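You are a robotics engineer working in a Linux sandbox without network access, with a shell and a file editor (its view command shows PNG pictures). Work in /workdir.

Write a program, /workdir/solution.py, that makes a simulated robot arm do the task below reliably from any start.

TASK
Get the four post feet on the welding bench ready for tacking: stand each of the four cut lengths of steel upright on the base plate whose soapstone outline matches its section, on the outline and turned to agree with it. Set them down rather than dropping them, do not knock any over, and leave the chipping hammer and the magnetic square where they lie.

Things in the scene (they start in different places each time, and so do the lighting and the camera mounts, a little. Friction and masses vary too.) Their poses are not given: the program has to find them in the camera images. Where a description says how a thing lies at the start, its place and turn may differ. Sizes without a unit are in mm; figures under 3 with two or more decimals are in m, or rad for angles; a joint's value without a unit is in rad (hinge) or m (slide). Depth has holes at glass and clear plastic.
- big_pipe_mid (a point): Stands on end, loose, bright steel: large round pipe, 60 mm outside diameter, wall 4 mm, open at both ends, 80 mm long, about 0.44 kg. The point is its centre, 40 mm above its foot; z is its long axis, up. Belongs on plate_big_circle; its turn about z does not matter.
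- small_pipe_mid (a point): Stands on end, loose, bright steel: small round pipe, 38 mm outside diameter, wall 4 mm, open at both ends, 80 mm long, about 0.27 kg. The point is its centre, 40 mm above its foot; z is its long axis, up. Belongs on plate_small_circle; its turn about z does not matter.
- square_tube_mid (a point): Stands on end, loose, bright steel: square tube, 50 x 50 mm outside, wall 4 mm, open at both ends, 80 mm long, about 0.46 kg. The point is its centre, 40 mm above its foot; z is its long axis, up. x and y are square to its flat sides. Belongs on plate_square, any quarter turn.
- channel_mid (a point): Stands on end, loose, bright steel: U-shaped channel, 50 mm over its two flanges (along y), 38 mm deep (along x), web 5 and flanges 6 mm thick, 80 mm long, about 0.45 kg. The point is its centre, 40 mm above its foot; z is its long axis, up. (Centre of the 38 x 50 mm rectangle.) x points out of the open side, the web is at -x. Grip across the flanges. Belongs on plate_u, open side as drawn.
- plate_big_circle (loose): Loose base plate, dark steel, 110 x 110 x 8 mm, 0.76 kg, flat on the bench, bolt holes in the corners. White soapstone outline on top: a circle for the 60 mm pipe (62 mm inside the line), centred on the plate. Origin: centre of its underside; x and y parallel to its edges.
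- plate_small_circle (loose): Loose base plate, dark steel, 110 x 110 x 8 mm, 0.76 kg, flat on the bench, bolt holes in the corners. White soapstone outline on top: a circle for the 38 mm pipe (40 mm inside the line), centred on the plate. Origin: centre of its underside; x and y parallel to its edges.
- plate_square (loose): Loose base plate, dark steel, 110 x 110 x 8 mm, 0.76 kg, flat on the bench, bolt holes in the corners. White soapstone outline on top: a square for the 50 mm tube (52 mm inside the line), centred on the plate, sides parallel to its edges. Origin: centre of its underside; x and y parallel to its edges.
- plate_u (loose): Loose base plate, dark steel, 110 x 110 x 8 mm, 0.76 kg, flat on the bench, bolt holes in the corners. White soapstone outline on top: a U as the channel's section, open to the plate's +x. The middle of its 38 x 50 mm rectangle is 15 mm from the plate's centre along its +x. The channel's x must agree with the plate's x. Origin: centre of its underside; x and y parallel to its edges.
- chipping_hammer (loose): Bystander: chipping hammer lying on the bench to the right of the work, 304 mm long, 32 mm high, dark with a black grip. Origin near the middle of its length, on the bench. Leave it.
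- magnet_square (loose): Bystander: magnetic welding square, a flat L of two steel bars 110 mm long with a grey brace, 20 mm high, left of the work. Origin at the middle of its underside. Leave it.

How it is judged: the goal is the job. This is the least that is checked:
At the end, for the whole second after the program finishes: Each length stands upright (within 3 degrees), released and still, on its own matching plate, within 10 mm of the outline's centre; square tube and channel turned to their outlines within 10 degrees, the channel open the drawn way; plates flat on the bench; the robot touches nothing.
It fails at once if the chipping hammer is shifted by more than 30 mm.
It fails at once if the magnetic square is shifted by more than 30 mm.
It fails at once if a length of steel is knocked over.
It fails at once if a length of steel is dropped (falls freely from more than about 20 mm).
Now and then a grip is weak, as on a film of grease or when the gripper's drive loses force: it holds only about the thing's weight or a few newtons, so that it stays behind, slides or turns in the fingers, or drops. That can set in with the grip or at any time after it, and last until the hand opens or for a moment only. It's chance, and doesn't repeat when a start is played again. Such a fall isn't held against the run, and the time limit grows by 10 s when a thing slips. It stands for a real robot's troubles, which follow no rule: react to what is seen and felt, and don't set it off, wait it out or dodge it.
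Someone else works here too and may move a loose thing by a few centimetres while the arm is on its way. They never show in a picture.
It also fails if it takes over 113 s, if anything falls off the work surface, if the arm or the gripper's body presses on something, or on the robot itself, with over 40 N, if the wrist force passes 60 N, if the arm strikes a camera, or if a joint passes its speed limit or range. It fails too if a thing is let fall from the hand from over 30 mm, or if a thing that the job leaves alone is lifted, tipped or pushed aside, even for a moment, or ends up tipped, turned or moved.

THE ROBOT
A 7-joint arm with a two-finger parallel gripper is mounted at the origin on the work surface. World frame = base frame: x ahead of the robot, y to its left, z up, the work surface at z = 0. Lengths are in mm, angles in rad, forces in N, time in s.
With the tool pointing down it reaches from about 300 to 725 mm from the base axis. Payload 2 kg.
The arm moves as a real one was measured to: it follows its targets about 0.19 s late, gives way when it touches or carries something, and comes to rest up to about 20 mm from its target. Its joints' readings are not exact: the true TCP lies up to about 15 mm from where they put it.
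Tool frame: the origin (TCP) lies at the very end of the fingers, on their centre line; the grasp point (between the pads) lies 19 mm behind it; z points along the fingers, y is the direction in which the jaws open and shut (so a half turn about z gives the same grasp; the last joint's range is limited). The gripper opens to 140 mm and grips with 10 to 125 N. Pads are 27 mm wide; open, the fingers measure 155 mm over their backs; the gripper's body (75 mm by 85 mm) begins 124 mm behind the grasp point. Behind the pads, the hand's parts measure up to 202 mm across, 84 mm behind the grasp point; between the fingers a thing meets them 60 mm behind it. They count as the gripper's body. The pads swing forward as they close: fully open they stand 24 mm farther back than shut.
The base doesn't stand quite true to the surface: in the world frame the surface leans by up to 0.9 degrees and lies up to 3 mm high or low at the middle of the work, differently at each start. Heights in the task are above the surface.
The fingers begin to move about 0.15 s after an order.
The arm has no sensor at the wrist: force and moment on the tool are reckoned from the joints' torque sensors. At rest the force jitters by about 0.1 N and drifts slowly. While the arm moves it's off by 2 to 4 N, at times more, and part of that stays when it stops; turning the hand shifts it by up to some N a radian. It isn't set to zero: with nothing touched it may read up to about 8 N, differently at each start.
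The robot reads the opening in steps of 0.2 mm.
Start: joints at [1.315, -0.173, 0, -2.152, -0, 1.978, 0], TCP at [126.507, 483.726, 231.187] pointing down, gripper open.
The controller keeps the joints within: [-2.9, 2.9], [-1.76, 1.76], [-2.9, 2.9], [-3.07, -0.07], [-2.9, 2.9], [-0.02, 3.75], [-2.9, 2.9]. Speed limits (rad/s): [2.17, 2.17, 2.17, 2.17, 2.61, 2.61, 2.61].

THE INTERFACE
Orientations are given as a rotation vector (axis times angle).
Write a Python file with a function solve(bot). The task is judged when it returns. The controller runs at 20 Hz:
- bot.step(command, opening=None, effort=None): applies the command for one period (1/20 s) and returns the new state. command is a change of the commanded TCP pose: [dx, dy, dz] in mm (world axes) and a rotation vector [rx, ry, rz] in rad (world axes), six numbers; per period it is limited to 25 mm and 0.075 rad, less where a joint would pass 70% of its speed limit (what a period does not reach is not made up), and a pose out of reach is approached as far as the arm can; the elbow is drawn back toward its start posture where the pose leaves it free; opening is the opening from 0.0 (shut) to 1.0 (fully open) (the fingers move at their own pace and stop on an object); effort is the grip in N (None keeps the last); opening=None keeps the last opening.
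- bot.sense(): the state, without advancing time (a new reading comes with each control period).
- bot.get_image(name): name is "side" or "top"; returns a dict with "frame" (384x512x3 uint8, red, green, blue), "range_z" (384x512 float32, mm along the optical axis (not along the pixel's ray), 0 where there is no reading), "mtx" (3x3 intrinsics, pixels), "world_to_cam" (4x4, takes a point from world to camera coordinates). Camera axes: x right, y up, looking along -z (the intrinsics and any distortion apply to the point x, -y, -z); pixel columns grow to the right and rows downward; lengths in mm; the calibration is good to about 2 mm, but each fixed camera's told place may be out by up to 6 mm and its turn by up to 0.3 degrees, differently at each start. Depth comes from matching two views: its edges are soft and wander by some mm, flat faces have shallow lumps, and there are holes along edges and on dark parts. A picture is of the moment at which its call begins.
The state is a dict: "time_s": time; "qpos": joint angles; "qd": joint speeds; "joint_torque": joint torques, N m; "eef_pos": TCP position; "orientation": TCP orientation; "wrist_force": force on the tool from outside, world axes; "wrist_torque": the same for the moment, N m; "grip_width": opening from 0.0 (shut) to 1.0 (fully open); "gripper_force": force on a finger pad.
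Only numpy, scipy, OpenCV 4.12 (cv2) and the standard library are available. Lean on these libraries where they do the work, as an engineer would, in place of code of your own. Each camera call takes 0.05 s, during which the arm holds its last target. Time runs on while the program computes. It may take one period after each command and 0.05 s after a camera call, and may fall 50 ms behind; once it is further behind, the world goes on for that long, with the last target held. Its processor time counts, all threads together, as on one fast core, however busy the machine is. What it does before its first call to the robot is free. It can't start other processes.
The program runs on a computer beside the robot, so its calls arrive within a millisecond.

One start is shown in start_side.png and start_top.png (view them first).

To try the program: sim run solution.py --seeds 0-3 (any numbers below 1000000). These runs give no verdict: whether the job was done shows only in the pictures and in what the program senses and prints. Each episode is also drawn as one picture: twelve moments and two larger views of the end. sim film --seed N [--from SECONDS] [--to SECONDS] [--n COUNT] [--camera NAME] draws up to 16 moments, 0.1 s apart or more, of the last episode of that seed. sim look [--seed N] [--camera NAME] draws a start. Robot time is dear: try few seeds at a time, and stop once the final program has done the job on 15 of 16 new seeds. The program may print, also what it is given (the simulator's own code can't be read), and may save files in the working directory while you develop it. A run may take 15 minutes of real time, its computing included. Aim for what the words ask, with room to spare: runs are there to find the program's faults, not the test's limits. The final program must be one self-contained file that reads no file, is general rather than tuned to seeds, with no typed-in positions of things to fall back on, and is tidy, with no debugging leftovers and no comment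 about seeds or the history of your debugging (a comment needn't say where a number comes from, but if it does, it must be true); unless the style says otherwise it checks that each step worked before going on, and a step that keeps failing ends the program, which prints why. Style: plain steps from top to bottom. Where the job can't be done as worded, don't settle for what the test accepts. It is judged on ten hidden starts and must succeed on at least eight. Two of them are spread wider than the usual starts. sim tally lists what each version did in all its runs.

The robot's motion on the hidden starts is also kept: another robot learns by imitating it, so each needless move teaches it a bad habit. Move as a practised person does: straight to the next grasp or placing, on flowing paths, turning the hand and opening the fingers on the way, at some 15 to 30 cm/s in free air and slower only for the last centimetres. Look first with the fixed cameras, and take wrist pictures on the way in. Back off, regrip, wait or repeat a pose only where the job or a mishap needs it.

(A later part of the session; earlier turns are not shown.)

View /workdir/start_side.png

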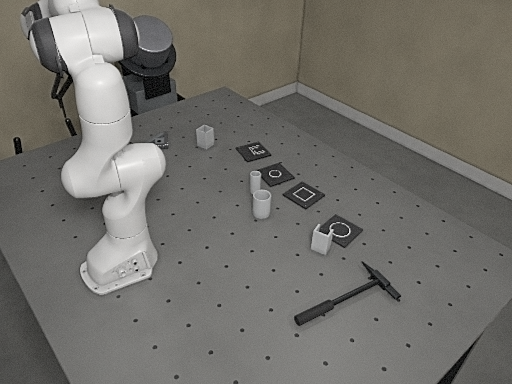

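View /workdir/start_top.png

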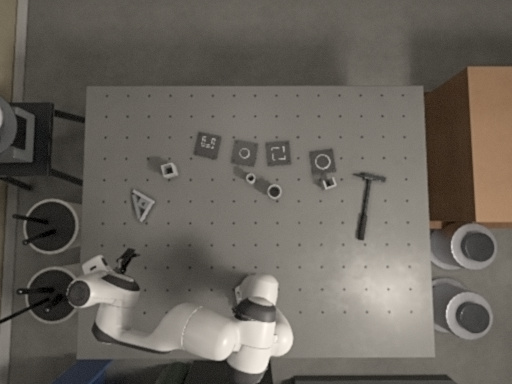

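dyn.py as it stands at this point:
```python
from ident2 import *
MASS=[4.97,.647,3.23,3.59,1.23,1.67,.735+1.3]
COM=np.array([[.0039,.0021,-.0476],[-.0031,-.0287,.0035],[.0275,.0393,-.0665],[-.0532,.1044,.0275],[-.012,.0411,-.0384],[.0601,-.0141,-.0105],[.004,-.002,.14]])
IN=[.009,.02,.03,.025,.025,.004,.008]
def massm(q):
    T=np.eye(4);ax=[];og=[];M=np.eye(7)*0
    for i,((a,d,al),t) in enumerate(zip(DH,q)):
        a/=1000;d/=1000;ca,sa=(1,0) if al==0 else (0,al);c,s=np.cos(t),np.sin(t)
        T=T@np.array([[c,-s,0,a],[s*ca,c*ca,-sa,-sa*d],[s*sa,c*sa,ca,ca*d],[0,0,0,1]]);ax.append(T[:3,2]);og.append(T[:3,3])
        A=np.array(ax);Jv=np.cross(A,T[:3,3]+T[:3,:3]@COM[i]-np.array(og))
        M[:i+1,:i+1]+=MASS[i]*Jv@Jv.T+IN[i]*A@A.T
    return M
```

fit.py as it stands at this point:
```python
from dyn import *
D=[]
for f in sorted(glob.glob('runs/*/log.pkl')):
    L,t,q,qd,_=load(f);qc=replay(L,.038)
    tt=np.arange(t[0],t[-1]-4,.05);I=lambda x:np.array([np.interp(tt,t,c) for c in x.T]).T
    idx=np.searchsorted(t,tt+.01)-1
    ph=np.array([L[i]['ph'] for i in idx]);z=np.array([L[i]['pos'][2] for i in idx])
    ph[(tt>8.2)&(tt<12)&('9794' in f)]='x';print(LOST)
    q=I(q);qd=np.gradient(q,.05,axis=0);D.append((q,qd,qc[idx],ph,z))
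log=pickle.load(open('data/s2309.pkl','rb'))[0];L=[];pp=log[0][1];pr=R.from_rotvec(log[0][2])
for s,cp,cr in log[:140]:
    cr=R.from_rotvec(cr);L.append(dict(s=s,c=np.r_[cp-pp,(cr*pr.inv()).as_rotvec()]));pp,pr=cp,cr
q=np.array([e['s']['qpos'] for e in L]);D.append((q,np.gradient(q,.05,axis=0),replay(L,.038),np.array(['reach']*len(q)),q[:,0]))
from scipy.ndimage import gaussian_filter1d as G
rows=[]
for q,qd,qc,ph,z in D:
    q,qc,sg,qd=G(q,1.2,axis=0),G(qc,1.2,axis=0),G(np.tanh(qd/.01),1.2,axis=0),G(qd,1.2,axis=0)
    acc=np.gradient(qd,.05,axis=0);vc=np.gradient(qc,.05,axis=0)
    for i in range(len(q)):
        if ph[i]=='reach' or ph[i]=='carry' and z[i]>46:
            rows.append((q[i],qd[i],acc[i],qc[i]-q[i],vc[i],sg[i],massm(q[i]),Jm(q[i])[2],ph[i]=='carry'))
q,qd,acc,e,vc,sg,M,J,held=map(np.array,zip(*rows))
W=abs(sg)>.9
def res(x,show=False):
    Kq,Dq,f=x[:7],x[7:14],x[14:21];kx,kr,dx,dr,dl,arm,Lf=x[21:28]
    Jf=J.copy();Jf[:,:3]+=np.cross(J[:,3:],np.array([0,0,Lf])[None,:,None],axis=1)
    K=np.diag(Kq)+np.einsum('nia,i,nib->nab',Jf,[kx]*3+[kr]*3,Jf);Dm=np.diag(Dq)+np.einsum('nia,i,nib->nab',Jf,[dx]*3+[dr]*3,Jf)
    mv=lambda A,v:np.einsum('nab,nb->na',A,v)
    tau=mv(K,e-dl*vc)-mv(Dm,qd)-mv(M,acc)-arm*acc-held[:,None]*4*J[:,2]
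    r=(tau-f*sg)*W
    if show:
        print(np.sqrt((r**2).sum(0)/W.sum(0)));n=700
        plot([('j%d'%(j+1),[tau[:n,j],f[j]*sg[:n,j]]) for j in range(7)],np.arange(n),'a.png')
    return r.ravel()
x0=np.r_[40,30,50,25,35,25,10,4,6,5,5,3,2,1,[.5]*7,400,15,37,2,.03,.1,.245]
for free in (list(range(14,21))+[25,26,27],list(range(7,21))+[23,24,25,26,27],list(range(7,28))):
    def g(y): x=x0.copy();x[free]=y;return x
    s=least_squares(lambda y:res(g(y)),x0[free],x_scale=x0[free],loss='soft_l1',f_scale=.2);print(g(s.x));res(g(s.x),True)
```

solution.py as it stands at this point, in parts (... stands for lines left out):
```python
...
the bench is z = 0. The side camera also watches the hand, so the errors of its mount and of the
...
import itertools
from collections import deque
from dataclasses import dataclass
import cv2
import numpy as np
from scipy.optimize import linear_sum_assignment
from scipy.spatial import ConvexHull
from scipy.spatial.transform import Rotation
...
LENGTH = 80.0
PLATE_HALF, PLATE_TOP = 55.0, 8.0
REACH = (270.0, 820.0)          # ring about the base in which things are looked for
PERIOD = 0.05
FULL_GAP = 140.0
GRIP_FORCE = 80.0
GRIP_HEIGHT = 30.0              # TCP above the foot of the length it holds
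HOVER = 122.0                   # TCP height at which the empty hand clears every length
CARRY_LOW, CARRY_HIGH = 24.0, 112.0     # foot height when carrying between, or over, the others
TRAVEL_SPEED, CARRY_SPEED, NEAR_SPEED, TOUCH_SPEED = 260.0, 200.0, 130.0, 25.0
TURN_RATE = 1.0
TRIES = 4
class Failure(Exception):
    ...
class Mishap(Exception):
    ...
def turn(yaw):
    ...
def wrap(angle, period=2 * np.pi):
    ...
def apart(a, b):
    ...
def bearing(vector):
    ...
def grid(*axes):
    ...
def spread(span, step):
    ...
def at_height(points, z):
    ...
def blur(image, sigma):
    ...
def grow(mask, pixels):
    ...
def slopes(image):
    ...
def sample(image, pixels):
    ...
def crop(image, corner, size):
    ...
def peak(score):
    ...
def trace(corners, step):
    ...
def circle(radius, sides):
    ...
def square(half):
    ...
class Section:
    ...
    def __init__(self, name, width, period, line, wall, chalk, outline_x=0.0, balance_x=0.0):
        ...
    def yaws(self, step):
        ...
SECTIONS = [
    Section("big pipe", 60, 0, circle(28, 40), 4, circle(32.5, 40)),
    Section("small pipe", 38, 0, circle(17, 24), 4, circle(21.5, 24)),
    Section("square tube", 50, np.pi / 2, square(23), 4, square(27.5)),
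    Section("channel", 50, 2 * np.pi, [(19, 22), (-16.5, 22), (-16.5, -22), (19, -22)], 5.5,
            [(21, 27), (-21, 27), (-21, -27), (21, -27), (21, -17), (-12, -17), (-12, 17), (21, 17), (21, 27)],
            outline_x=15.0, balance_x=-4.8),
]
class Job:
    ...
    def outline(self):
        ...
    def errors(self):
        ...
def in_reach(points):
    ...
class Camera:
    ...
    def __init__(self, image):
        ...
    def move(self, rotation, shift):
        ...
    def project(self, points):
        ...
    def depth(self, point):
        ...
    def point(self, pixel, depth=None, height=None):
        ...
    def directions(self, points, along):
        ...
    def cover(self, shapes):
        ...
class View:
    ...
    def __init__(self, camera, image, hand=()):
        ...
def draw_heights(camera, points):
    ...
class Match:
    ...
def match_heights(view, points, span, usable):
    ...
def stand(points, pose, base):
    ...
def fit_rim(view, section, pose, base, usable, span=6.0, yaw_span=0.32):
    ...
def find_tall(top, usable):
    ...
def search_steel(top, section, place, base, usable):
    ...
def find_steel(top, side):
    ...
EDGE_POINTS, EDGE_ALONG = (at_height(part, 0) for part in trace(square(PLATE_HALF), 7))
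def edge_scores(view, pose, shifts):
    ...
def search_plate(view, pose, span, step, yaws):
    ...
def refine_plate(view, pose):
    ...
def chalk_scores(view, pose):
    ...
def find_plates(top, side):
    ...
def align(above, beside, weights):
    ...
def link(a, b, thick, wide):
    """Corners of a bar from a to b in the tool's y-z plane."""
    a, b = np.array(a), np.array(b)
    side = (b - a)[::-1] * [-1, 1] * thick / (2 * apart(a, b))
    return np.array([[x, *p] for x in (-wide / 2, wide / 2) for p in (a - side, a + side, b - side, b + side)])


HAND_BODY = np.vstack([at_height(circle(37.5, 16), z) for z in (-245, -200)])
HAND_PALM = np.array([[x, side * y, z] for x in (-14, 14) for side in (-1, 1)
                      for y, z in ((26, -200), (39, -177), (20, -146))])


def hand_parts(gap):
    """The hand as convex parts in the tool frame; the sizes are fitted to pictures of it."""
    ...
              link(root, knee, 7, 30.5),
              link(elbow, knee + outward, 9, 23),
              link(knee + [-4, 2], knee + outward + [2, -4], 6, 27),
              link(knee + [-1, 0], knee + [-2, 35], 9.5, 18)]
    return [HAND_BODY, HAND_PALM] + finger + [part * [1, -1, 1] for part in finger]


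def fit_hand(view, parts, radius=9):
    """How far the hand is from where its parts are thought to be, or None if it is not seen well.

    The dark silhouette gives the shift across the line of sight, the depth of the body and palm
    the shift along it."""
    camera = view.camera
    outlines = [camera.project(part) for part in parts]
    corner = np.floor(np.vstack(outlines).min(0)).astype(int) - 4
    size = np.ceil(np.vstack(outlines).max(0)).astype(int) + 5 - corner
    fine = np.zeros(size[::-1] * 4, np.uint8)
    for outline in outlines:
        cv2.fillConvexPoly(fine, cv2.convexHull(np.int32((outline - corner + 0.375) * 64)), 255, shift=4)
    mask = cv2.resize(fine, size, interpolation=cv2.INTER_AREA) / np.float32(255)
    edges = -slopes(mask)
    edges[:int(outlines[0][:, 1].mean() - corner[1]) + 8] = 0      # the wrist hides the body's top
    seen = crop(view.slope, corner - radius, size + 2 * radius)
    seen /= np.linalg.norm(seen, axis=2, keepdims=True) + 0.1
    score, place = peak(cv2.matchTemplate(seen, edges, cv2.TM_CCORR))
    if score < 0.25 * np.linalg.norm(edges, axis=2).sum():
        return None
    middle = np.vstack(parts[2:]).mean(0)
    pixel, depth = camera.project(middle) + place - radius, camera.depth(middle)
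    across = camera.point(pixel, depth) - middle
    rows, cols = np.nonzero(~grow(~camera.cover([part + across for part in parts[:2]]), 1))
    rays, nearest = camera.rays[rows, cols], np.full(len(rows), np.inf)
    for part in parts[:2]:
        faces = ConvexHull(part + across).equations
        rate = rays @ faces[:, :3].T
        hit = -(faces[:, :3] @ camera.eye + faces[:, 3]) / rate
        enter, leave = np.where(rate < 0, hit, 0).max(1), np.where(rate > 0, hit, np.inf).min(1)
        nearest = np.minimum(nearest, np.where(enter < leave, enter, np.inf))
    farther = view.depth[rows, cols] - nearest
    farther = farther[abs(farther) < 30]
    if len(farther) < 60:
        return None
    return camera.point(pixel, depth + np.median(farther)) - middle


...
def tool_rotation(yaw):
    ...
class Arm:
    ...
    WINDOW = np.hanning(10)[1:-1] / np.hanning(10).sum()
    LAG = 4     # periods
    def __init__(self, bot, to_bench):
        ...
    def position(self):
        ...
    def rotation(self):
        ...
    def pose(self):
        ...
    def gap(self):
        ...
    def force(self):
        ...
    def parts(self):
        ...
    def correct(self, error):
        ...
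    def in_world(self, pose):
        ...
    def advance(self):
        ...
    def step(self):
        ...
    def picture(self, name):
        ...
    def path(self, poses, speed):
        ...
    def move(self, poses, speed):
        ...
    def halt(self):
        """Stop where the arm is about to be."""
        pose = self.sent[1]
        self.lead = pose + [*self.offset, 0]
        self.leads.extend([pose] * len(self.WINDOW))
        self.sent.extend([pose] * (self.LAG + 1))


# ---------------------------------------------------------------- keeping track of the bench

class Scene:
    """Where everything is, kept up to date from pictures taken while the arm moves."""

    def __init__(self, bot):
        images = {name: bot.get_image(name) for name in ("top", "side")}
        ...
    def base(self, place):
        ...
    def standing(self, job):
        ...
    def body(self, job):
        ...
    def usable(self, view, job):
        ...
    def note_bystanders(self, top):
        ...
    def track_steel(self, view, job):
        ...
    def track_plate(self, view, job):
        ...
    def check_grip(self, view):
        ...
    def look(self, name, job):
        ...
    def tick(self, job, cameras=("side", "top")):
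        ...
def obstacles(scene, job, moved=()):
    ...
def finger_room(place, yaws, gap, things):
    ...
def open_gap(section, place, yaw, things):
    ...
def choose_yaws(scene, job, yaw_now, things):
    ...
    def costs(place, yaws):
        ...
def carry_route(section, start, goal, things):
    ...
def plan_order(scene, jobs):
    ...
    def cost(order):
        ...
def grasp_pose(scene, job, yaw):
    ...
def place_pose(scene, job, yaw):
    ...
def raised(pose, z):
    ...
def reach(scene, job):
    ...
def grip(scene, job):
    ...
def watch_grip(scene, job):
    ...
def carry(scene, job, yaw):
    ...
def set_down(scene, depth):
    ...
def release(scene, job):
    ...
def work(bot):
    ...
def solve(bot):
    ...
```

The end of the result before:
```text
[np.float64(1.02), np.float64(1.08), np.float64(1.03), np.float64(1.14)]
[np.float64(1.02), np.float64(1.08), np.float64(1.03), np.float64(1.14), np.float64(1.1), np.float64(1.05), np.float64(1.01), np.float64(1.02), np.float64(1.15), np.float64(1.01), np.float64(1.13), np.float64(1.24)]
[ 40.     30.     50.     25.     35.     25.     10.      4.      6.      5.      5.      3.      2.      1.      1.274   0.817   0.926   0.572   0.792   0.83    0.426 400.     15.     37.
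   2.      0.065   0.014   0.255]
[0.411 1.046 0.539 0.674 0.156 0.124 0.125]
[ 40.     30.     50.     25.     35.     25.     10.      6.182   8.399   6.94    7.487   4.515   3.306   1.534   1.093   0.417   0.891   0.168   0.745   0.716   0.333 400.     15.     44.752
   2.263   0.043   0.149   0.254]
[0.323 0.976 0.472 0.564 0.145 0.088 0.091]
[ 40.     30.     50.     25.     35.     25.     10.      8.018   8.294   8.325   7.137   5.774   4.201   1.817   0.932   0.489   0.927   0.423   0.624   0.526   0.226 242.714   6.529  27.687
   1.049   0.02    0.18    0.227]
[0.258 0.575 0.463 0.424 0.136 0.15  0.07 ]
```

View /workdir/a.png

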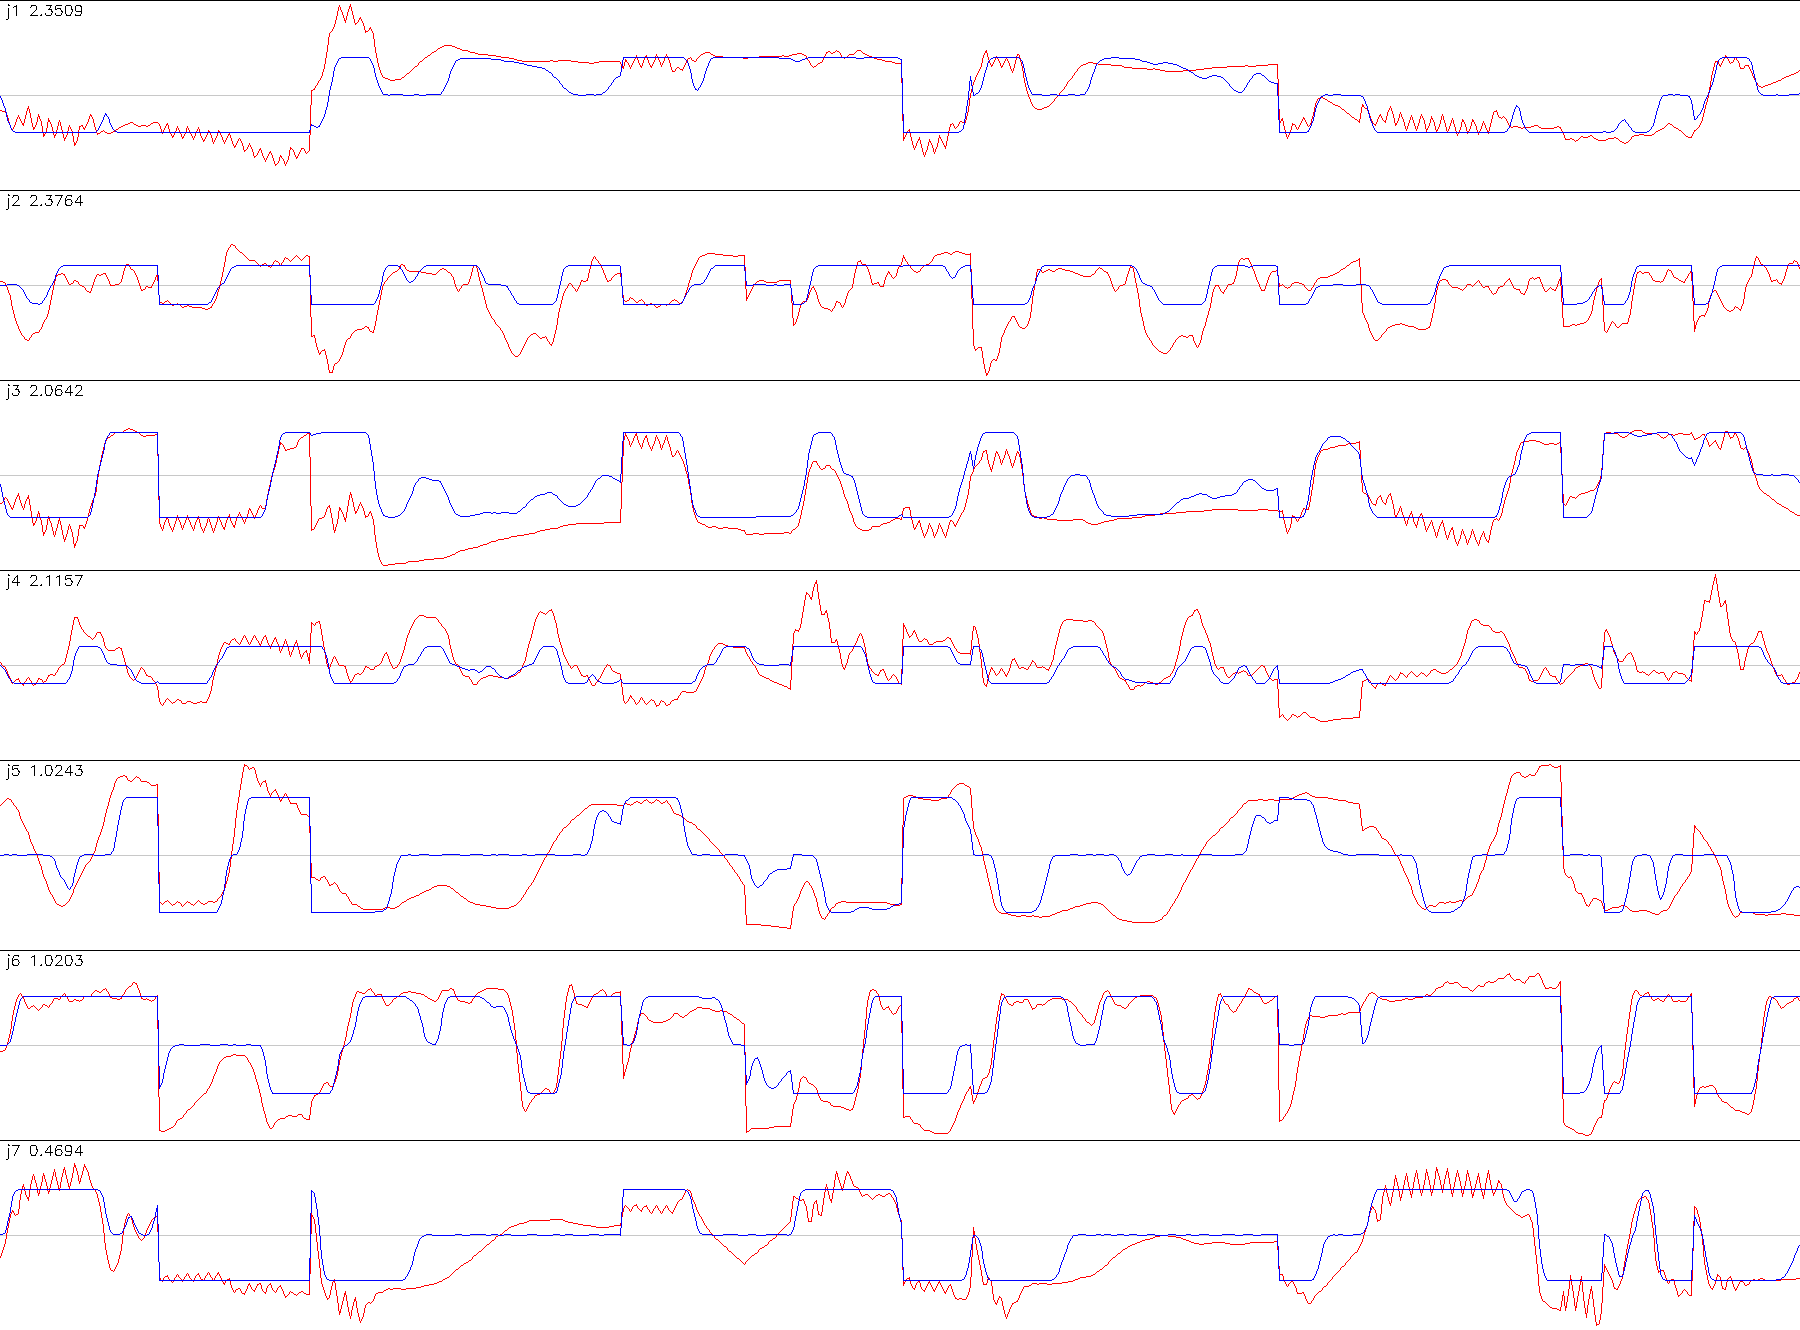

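```bash
cd /workdir; python3 - <<'E'
s=open('fit.py').read()
s=s.replace("held[:,None]*4*J[:,2]","(x[28]+x[29]*held[:,None])*J[:,2]-x[30:37]").replace(",.03,.1,.245]",",.03,.1,.245,1,4,[.01]*7]").replace("print(LOST)","")
s=s.replace("for free in (list(range(14,21))+[25,26,27],list(range(7,21))+[23,24,25,26,27],list(range(7,28))):","for free in (list(range(7,21))+[23,24,25,26,28,29],list(range(7,30)),list(range(7,21))+[23,24,25,26]+list(range(28,37))):")
open('fit.py','w').write(s)
E
python3 fit.py
```

View /workdir/a.png

```text
[ 40.     30.     50.     25.     35.     25.     10.      6.027   7.527   6.42    5.968   4.307   3.962   1.482   1.068   1.07    0.907   0.836   0.756   0.529   0.339 400.     15.     43.398
   2.206   0.048   0.161   0.245   1.506   3.923   0.01    0.01    0.01    0.01    0.01    0.01    0.01 ]
[0.32  0.327 0.488 0.213 0.145 0.159 0.109]
[ 40.     30.     50.     25.     35.     25.     10.      7.036   7.185   7.081   6.368   4.953   4.303   1.631   0.977   0.933   0.933   0.687   0.702   0.494   0.29  281.561  11.597  30.59
   1.826   0.034   0.15    0.231   1.17    2.916   0.01    0.01    0.01    0.01    0.01    0.01    0.01 ]
[0.266 0.25  0.46  0.211 0.137 0.152 0.079]
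[ 40.     30.     50.     25.     35.     25.     10.      6.127   7.533   6.361   6.13    4.43    3.008   1.537   1.076   1.101   0.936   0.794   0.748   0.769   0.324 400.     15.     43.17
   2.199   0.047   0.182   0.245   0.887   3.914  -0.045  -0.419  -0.178   0.201  -0.012  -0.116  -0.059]
[0.315 0.315 0.421 0.2   0.146 0.083 0.093]
```

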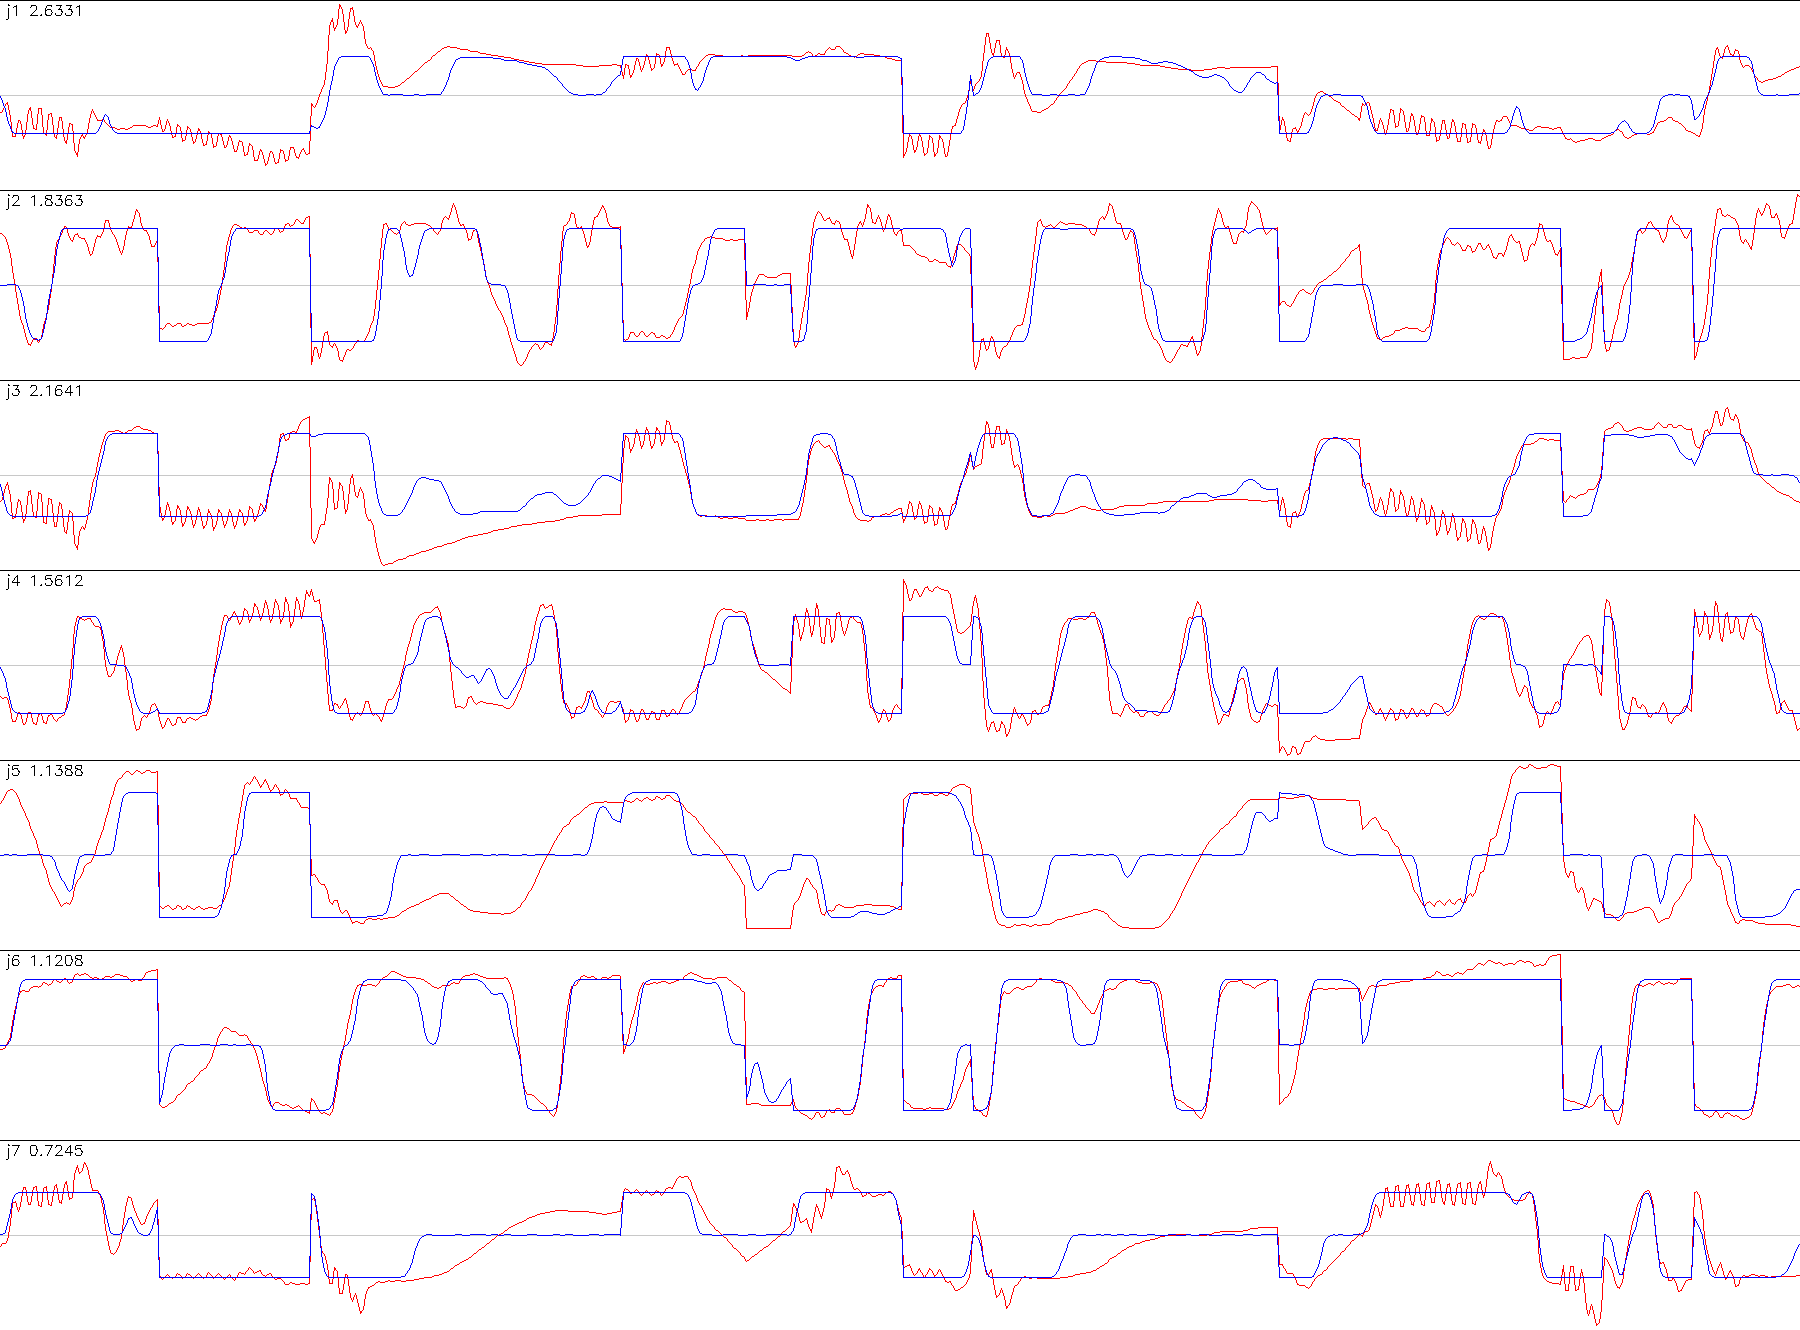

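```bash
cd /workdir; cp solution.py old1.py; python3 - <<'E'
s=open('solution.py').read()
a=s.index('def fit_hand(');b=s.index('# ---------------------------------------------------------------- keeping track')
new='''def match_silhouette(view, edges, corner, radius):
    """Pixel shift that lays a silhouette's edges on the dark hand, or None if they fit nowhere."""
    seen = crop(view.slope, corner - radius, np.array(edges.shape[1::-1]) + 2 * radius)
    seen /= np.linalg.norm(seen, axis=2, keepdims=True) + 0.1
    score, place = peak(cv2.matchTemplate(seen, edges, cv2.TM_CCORR))
    good = score > 0.25 * np.linalg.norm(edges, axis=2).sum() and abs(place - radius).max() < radius
    return place - radius if good else None


def depth_error(view, shapes):
    """How much farther than convex shapes the picture's depth lies, or None if too little is seen."""
    camera = view.camera
    rows, cols = np.nonzero(~grow(~camera.cover(shapes), 2) & ~grow(camera.cover([shapes[0][17:]]), 3))
    rays, nearest = camera.rays[rows, cols], np.full(len(rows), np.inf)
    for shape in shapes:
        faces = ConvexHull(shape).equations
        rate = rays @ faces[:, :3].T
        hit = -(faces[:, :3] @ camera.eye + faces[:, 3]) / rate
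        enter, leave = np.where(rate < 0, hit, 0).max(1), np.where(rate > 0, hit, np.inf).min(1)
        nearest = np.minimum(nearest, np.where(enter < leave, enter, np.inf))
    farther = view.depth[rows, cols] - nearest
    farther = farther[abs(farther) < 25]
    return np.median(farther) if len(farther) >= 50 else None


def sight_hand(view, position, rotation, parts):
    """Measure where the hand is against where it is thought to be.

    Returns rows of (point on the hand, direction, error along it, its standard deviation). The dark
    silhouettes of the upper and lower hand give errors across the line of sight, and the depth of
    the body the error along it."""
    camera = view.camera
    outlines = [camera.project(part) for part in parts]
    corner = np.floor(np.vstack(outlines).min(0)).astype(int) - 4
    size = np.ceil(np.vstack(outlines).max(0)).astype(int) + 5 - corner
    fine = np.zeros(size[::-1] * 4, np.uint8)
    for outline in outlines:
        cv2.fillConvexPoly(fine, cv2.convexHull(np.int32((outline - corner + 0.375) * 64)), 255, shift=4)
    edges = -slopes(cv2.resize(fine, size, interpolation=cv2.INTER_AREA) / np.float32(255))
    wrist, body, upper, waist, lower = position - np.outer([215, 195, 165, 110, 55], rotation[:, 2])
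    first, split = np.int32(camera.project(np.array([wrist, waist]))[:, 1]) - corner[1]
    whole = match_silhouette(view, edges[first:], corner + [0, first], 9)
    if whole is None:
        return []
    whole = np.int32(whole.round())
    ray = (waist - camera.eye) / np.linalg.norm(waist - camera.eye)
    right = np.cross(ray, [0, 0, 1]) / np.hypot(*ray[:2])
    up = np.cross(right, ray)
    rows = []
    for point, start, stop, sigma_up in ((upper, first, split, 4.0), (lower, split, None, 2.0)):
        shift = match_silhouette(view, edges[start:stop], corner + whole + [0, start], 3)
        if shift is not None:
            error = camera.point(camera.project(point) + whole + shift, camera.depth(point)) - point
            rows += [(point, right, error @ right, 1.2), (point, up, error @ up, sigma_up)]
    across = camera.point(camera.project(body) + whole, camera.depth(body)) - body
    farther = depth_error(view, [part + across for part in parts[:2]])
    if farther is not None:
        error = camera.point(camera.project(body + across), camera.depth(body) + farther) - body
        rows.append((body, ray, error @ ray, 3.0))
    return rows


# ---------------------------------------------------------------- the arm

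# Modified Denavit-Hartenberg rows: a, d, and the twist in quarter turns.
LINKS = [(0, 333, 0), (0, 0, -1), (0, 316, 1), (82.5, 0, 1), (-82.5, 384, -1), (0, 0, 1), (88, 0, 1)]
HAND_LENGTH = 244.0
# The arm as springs and joint friction, fitted to its recorded motion. SI units.
JOINT_SPRINGS = np.diag([40.0, 30, 50, 25, 35, 25, 10])
FLANGE_SPRINGS = np.diag([400.0, 400, 400, 15, 15, 15])
FRICTION = np.array([1.05, 1.1, 0.9, 0.8, 0.75, 0.75, 0.32])
BIAS_TORQUE = np.array([0, -0.42, 0, 0.2, 0, -0.12, 0])
BIAS_WEIGHT = 0.9
ELBOW_RETURN = 0.75             # 1/s, the controller's pull on joint 3


def jacobian(joints, point):
    """Shift and turn of the hand at a point, for a unit turn of each joint."""
    frame, axes, origins = np.eye(4), [], []
    for (a, d, twist), angle in zip(LINKS, joints):
        c, s, upright = np.cos(angle), np.sin(angle), 1 - abs(twist)
        frame = frame @ [[c, -s, 0, a], [s * upright, c * upright, -twist, -twist * d],
                         [s * twist, c * twist, upright, upright * d], [0, 0, 0, 1]]
        axes.append(frame[:3, 2])
        origins.append(frame[:3, 3])
    return np.c_[np.cross(axes, point - np.array(origins)), axes].T


def tool_rotation(yaw):
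    """The tool pointing down, its x axis at yaw."""
    return turn(yaw) @ np.diag([1, -1, -1])


def difference(a, b):
    """Shift and rotation vector from the pose b to the pose a, each (position, Rotation)."""
    return np.r_[a[0] - b[0], (a[1] * b[1].inv()).as_rotvec()]


def displaced(pose, change):
    return pose[0] + change[:3], Rotation.from_rotvec(change[3:]) * pose[1]


TUNE = dict(v0=0.03, ke=1.5, ki=0.1, kp=0.3, sm=0.5, fs=0.9, lagw=0.5)


class Arm:
    """Moves the hand through poses (x, y, z, yaw) in the bench frame.

    A lead pose runs along straight pieces and the arm follows its running mean, which rounds the
    corners and eases starts and stops. The command leans against joint friction and load, and
    feedback takes out the rest. A Kalman filter learns the errors of the joint readings and of the
    camera's place from sightings of the hand."""

    WINDOW = np.hanning(9)[1:-1] / np.hanning(9).sum()
    LAG = 4     # periods

    def __init__(self, bot, to_bench):
        self.bot = bot
        self.level, self.origin = Rotation.from_matrix(to_bench[:3, :3]), to_bench[:3, 3]
        self.errors = np.zeros(10)      # of seven joints, then of the camera's place
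        self.covariance = np.diag(np.r_[[0.01] * 4, 0.025, 0.015, 0.005, [6] * 3] ** 2)
        self.sightings = 0
        self.read(bot.sense())
        self.told = self.reported
        self.correction, self.trim, self.lean = np.zeros(6), np.zeros(6), np.zeros(7)
        self.load = 0.0                 # weight in the hand
        self.firm = np.ones(6)          # which axes are under feedback
        self.gap_order = self.gap_goal = self.gap
        self.lead = np.r_[self.position, bearing(self.rotation[:, 0])]
        self.leads = deque([self.lead] * len(self.WINDOW), len(self.WINDOW))
        self.course = deque([self.lead] * (self.LAG + 1), self.LAG + 1)

    def read(self, state):
        """Take in the robot's state and work out the hand's true pose."""
        self.state = state
        self.reported = state["eef_pos"], Rotation.from_rotvec(state["orientation"])
        self.jacobian = jacobian(state["qpos"], state["eef_pos"])
        self.misreading = self.jacobian @ self.errors[:7] + np.r_[self.errors[7:], 0, 0, 0]
        position, rotation = displaced(self.reported, self.misreading)
        self.position, self.rotation = self.level.apply(position) + self.origin, (self.level * rotation).as_matrix()
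        self.gap, self.lift = state["grip_width"] * FULL_GAP, state["wrist_force"][2]

    @property
    def pose(self):
        return np.r_[self.position, self.lead[3] + wrap(bearing(self.rotation[:, 0]) - self.lead[3])]

    def parts(self):
        return [part @ self.rotation.T + self.position for part in hand_parts(self.gap)]

    def calibrate(self, rows):
        """Take in the rows of sight_hand."""
        self.covariance += np.diag([0] * 7 + [0.04] * 3)
        before = self.errors
        for point, direction, error, sigma in rows:
            lever = np.cross(point - self.position, direction)
            effect = np.r_[np.r_[direction, lever] @ self.jacobian, direction]
            surprise = error - effect @ (self.errors - before)
            variance = effect @ self.covariance @ effect + sigma ** 2
            variance *= max(1, surprise ** 2 / (4 * variance))      # outliers count for less
            gain = self.covariance @ effect / variance
            self.errors = self.errors + gain * surprise
            self.covariance -= np.outer(gain, gain) * variance
        self.sightings += len(rows) >= 4
        self.read(self.state)

    def to_report(self, pose):
        """What the robot reports when the hand is at a pose."""
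        back = self.level.inv()
        true = back.apply(pose[:3] - self.origin), back * Rotation.from_matrix(tool_rotation(pose[3]))
        return displaced(true, -self.correction)

    def advance(self):
        """Move the running mean on by one period."""
        self.leads.append(self.lead)
        self.course.append(self.WINDOW @ np.array(self.leads))

    def give(self, velocity):
        """How far the command must lead the hand for it to move at this velocity."""
        metres = np.array([1e-3] * 3 + [1] * 3)
        tip = self.jacobian * metres[:, None]
        inverse = np.linalg.pinv(tip)
        elbow = (np.eye(7) - inverse @ tip)[2] * -ELBOW_RETURN * self.state["qpos"][2]
        self.lean += TUNE["sm"] * (np.tanh((inverse @ (velocity * metres) + elbow) / TUNE["v0"]) - self.lean)
        flange = jacobian(self.state["qpos"], self.reported[0] - HAND_LENGTH * self.rotation[:, 2]) * metres[:, None]
        torque = TUNE["fs"] * FRICTION * self.lean + BIAS_TORQUE + (BIAS_WEIGHT + self.load) * tip[2]
        return self.jacobian @ np.linalg.solve(JOINT_SPRINGS + flange.T @ FLANGE_SPRINGS @ flange, torque)

    def step(self):
        self.advance()
        self.correction += 0.3 * (self.misreading - self.correction)
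        due = self.course[0] * TUNE["lagw"] + self.course[1] * (1 - TUNE["lagw"])
        error = self.firm * difference(self.to_report(due), self.reported)
        rate = (self.course[-1] - self.course[-2]) / PERIOD
        haste = np.array([np.hypot(*rate[:2]) / 120] * 2 + [rate[2] / 60, 0, 0, rate[3] / 0.3])
        error /= 1 + haste ** 2
        limit = np.array([20, 20, 20, 0.04, 0.04, 0.1])
        self.trim = np.clip(self.trim + TUNE["ki"] * error, -limit, limit)
        ahead = self.give(np.r_[rate[:3], 0, 0, rate[3]] + TUNE["ke"] * error) + self.trim + TUNE["kp"] * error
        change = difference(displaced(self.to_report(self.course[-1]), ahead), self.told)
        change /= max(1, np.linalg.norm(change[:3]) / 24, np.linalg.norm(change[3:]) / 0.072,
                      abs(np.linalg.pinv(self.jacobian) @ change).max() / 0.066)
        self.told = displaced(self.told, change)
        self.gap_order += np.clip(self.gap_goal - self.gap_order, -6, 8)
        self.read(self.bot.step(change, opening=self.gap_order / FULL_GAP, effort=GRIP_FORCE))

    def picture(self, name):
        """Take a picture, which uses up a period; the hand's pose stays that of the picture's moment."""
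        self.read(self.bot.sense())
        self.advance()
        return self.bot.get_image(name)

    def path(self, poses, speed):
        """Run the lead through the poses, yielding each time it has moved on by a period."""
        poses = np.vstack([self.lead, poses])
        legs = np.diff(poses, axis=0)
        times = np.maximum(np.linalg.norm(legs[:, :3], axis=1) / speed, abs(legs[:, 3]) / TURN_RATE)
        times = np.r_[0, np.cumsum(times)]
        for time in np.linspace(0, times[-1], max(1, round(times[-1] / PERIOD)) + 1)[1:]:
            self.lead = np.array([np.interp(time, times, values) for values in poses.T])
            yield

    def move(self, poses, speed):
        for _ in self.path(poses, speed):
            self.step()

    def halt(self, pose=None):
        """Stop at once, at the pose given or else where the hand is about to be."""
        self.lead = self.course[2] if pose is None else pose
        self.leads.extend([self.lead] * len(self.WINDOW))
        self.course.extend([self.lead] * (self.LAG + 1))


'''
s=s[:a]+new+s[b:]
s=s.replace("for z in (-245, -200)])","for z in (-200, -245)])")
open('solution.py','w').write(s)
E
cat > fake.py <<'E'
from dyn import *
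import solution as S
class Fake:
    def __init__(s,fs=1.):
        s.q=q0.copy();s.qd=np.zeros(7);s.qc=q0.copy();s.p,M,_=Jm(q0);s.r=R.from_matrix(M);s.t=0;s.W=0;s.prev=q0.copy();s.f=np.array([1.076,1.1,.936,.794,.748,.769,.324])*fs;s.C=[]
    def sense(s):
        P,M,_=Jm(s.q);return dict(time_s=s.t,qpos=s.q.copy(),qd=s.qd,eef_pos=P,orientation=R.from_matrix(M).as_rotvec(),wrist_force=np.zeros(3),grip_width=.5)
    def run(s,old):
        P,_,J=Jm(s.q);Jf=J.copy();Jf[:3]+=np.cross(J[3:].T,[0,0,.245]).T
        K=np.diag([40,30,50,25,35,25,10])+Jf.T@np.diag([400]*3+[15]*3)@Jf;D=np.diag([6.1,7.5,6.4,6.1,4.4,3,1.54])+Jf.T@np.diag([43]*3+[2.2]*3)@Jf
        M=massm(s.q)+.18*np.eye(7);h=.01;A=M/h+D+h*K
        for i in range(5):
            qc=old+(s.qc-old)*(i+.5)/5
            b=M@s.qd/h+K@(qc-s.q)-(.887+s.W)*J[2]-np.array([-.045,-.42,-.18,.2,0,-.116,-.06]);v=s.qd.copy()
            for _ in range(8):
                for j in range(7):
                    r=b[j]-A[j]@v+A[j,j]*v[j];v[j]=np.sign(r)*max(abs(r)-s.f[j],0)/A[j,j]
            s.qd=v;s.q=s.q+h*v
        s.t+=.05
    def step(s,c,opening=None,effort=None):
        s.p=s.p+c[:3];s.r=R.from_rotvec(c[3:])*s.r;old=s.qc;s.qc=ik_step(s.qc,s.p,s.r,.038);s.C.append(c);s.run(old);return s.sense()
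    def get_image(s,n): s.run(s.qc)
def trial(seed,fs=1,show=False):
    rng=np.random.default_rng(seed);b=Fake(fs);a=S.Arm(b,np.eye(4));n=0;E=[];K=[]
    def tick():
        nonlocal n;n+=1
        if n%4: a.step()
        else: a.picture('');a.read(b.sense())
        tilt=np.degrees(a.rotation[:2,2]);E.append(np.r_[a.position-(a.course[0][:3]+a.course[1][:3])/2,tilt])
    def go(p,v):
        for _ in a.path([p],v): tick()
    for k in range(2):
        p,g=[np.r_[rng.uniform(420,680),rng.uniform(-330,330)] for _ in range(2)];y,y2=rng.uniform(-.3,1.1,2)
        go([*p,122,y],260)
        while a.position[2]>33 and n<900:
            a.lead=np.r_[p,a.lead[2]-np.clip(.45*(a.lead[2]-30),0,6.5),y];tick()
            if 70<a.position[2]<80: e0=S.apart(a.position,p)
        for _ in range(5): tick()
        e1=S.apart(a.position,p)
        for _ in range(5): tick()
        a.load=4.4;b.W=0
        i0=len(E)
        for _ in a.path([[*p,54,y]],80): b.W=4.4;tick()
        go([*g,54,y2],200);zmin=np.array(E)[i0:,2].min()
        while a.position[2]>38 and n<900:
            a.lead=np.r_[g,a.lead[2]-1.3,y2];tick()
        K.append([e0,e1,zmin,S.apart(a.position,g),np.hypot(*E[-1][3:])]);a.halt(a.pose);a.load=0;b.W=0
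        for _ in range(6): tick()
        go([*g,122,y2],170)
    E=np.array(E)
    if show: plot([(str(i),[E[:,i]]) for i in range(5)]+[('cmd',[np.array([np.interp(np.linspace(0,1,len(E)),np.linspace(0,1,len(b.C)),c) for c in np.array(b.C).T[:3]])[i] for i in (1,0,2)])],np.arange(len(E)),'a.png')
    return K,np.diff(np.array(b.C)[:,3:5],axis=0).std()*1e3
def ev(t):
    S.TUNE.update(t);r=[trial(i,fs) for i,fs in enumerate((1,1.15,.85,1))];K=np.vstack([x[0] for x in r])
    return t,np.abs(K).mean(0).round(1),np.abs(K).max(0).round(1),round(np.mean([x[1] for x in r]),2)
if __name__=='__main__':
    from multiprocessing import Pool
    base=dict(S.TUNE)
    V=[{},dict(fs=0,kp=0,ki=.12),dict(fs=1),dict(v0=.015),dict(v0=.06),dict(ke=0),dict(ke=4),dict(ki=.05),dict(ki=.18),dict(kp=0),dict(kp=.8),dict(kp=1.2,ki=.18),dict(sm=1),dict(sm=.3),dict(lagw=0),dict(lagw=1)]
    for v,r in zip(V,Pool(4).map(ev,[{**base,**v} for v in V])): print(v,*r[1:])
    trial(0,show=True)
E
OMP_NUM_THREADS=1 python3 fake.py
```

View /workdir/a.png

```text
{} [3.3 2.1 2.4 2.3 0.3] [6.8 3.  3.5 6.4 0.6] 2.34
{'fs': 0, 'kp': 0, 'ki': 0.12} [6.2 4.7 6.  5.2 0.6] [12.4  6.5  7.2 11.8  1.2] 1.6
{'fs': 1} [3.3 2.  2.1 2.4 0.2] [7.  2.7 3.2 6.5 0.6] 2.58
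{'v0': 0.015} [3.3 2.1 2.1 2.5 0.2] [7.5 2.7 3.6 7.6 0.6] 2.6
{'v0': 0.06} [3.5 2.1 2.5 2.4 0.3] [6.5 3.8 4.1 5.8 0.6] 2.14
{'ke': 0} [3.3 2.7 2.8 2.7 0.3] [7.4 4.1 3.7 7.8 0.8] 2.36
{'ke': 4} [3.4 1.6 2.2 2.2 0.2] [6.2 2.5 4.  6.7 0.4] 2.35
{'ki': 0.05} [2.  1.8 2.5 1.7 0.2] [3.7 2.3 3.3 3.3 0.6] 2.35
{'ki': 0.18} [4.7 1.7 1.9 3.3 0.3] [10.5  2.6  2.8 10.2  0.5] 2.47
{'kp': 0} [3.9 2.9 2.9 3.3 0.3] [8.1 3.9 4.2 9.9 0.8] 2.32
{'kp': 0.8} [2.4 1.1 1.8 1.8 0.2] [5.6 1.8 2.2 4.5 0.4] 2.6
{'kp': 1.2, 'ki': 0.18} [2.6 0.6 1.6 1.7 0.1] [6.2 1.4 2.2 5.3 0.4] 3.04
{'sm': 1} [3.2 2.3 2.3 2.2 0.3] [6.5 3.7 3.8 5.8 0.7] 3.85
{'sm': 0.3} [3.7 2.  2.6 2.7 0.3] [8.4 2.7 3.7 7.  0.6] 1.95
{'lagw': 0} [5.1 2.7 2.9 2.9 0.3] [8.  3.6 4.2 8.9 0.6] 2.42
{'lagw': 1} [1.9 1.6 1.8 1.9 0.3] [6.  3.1 2.8 3.7 0.6] 2.32
```

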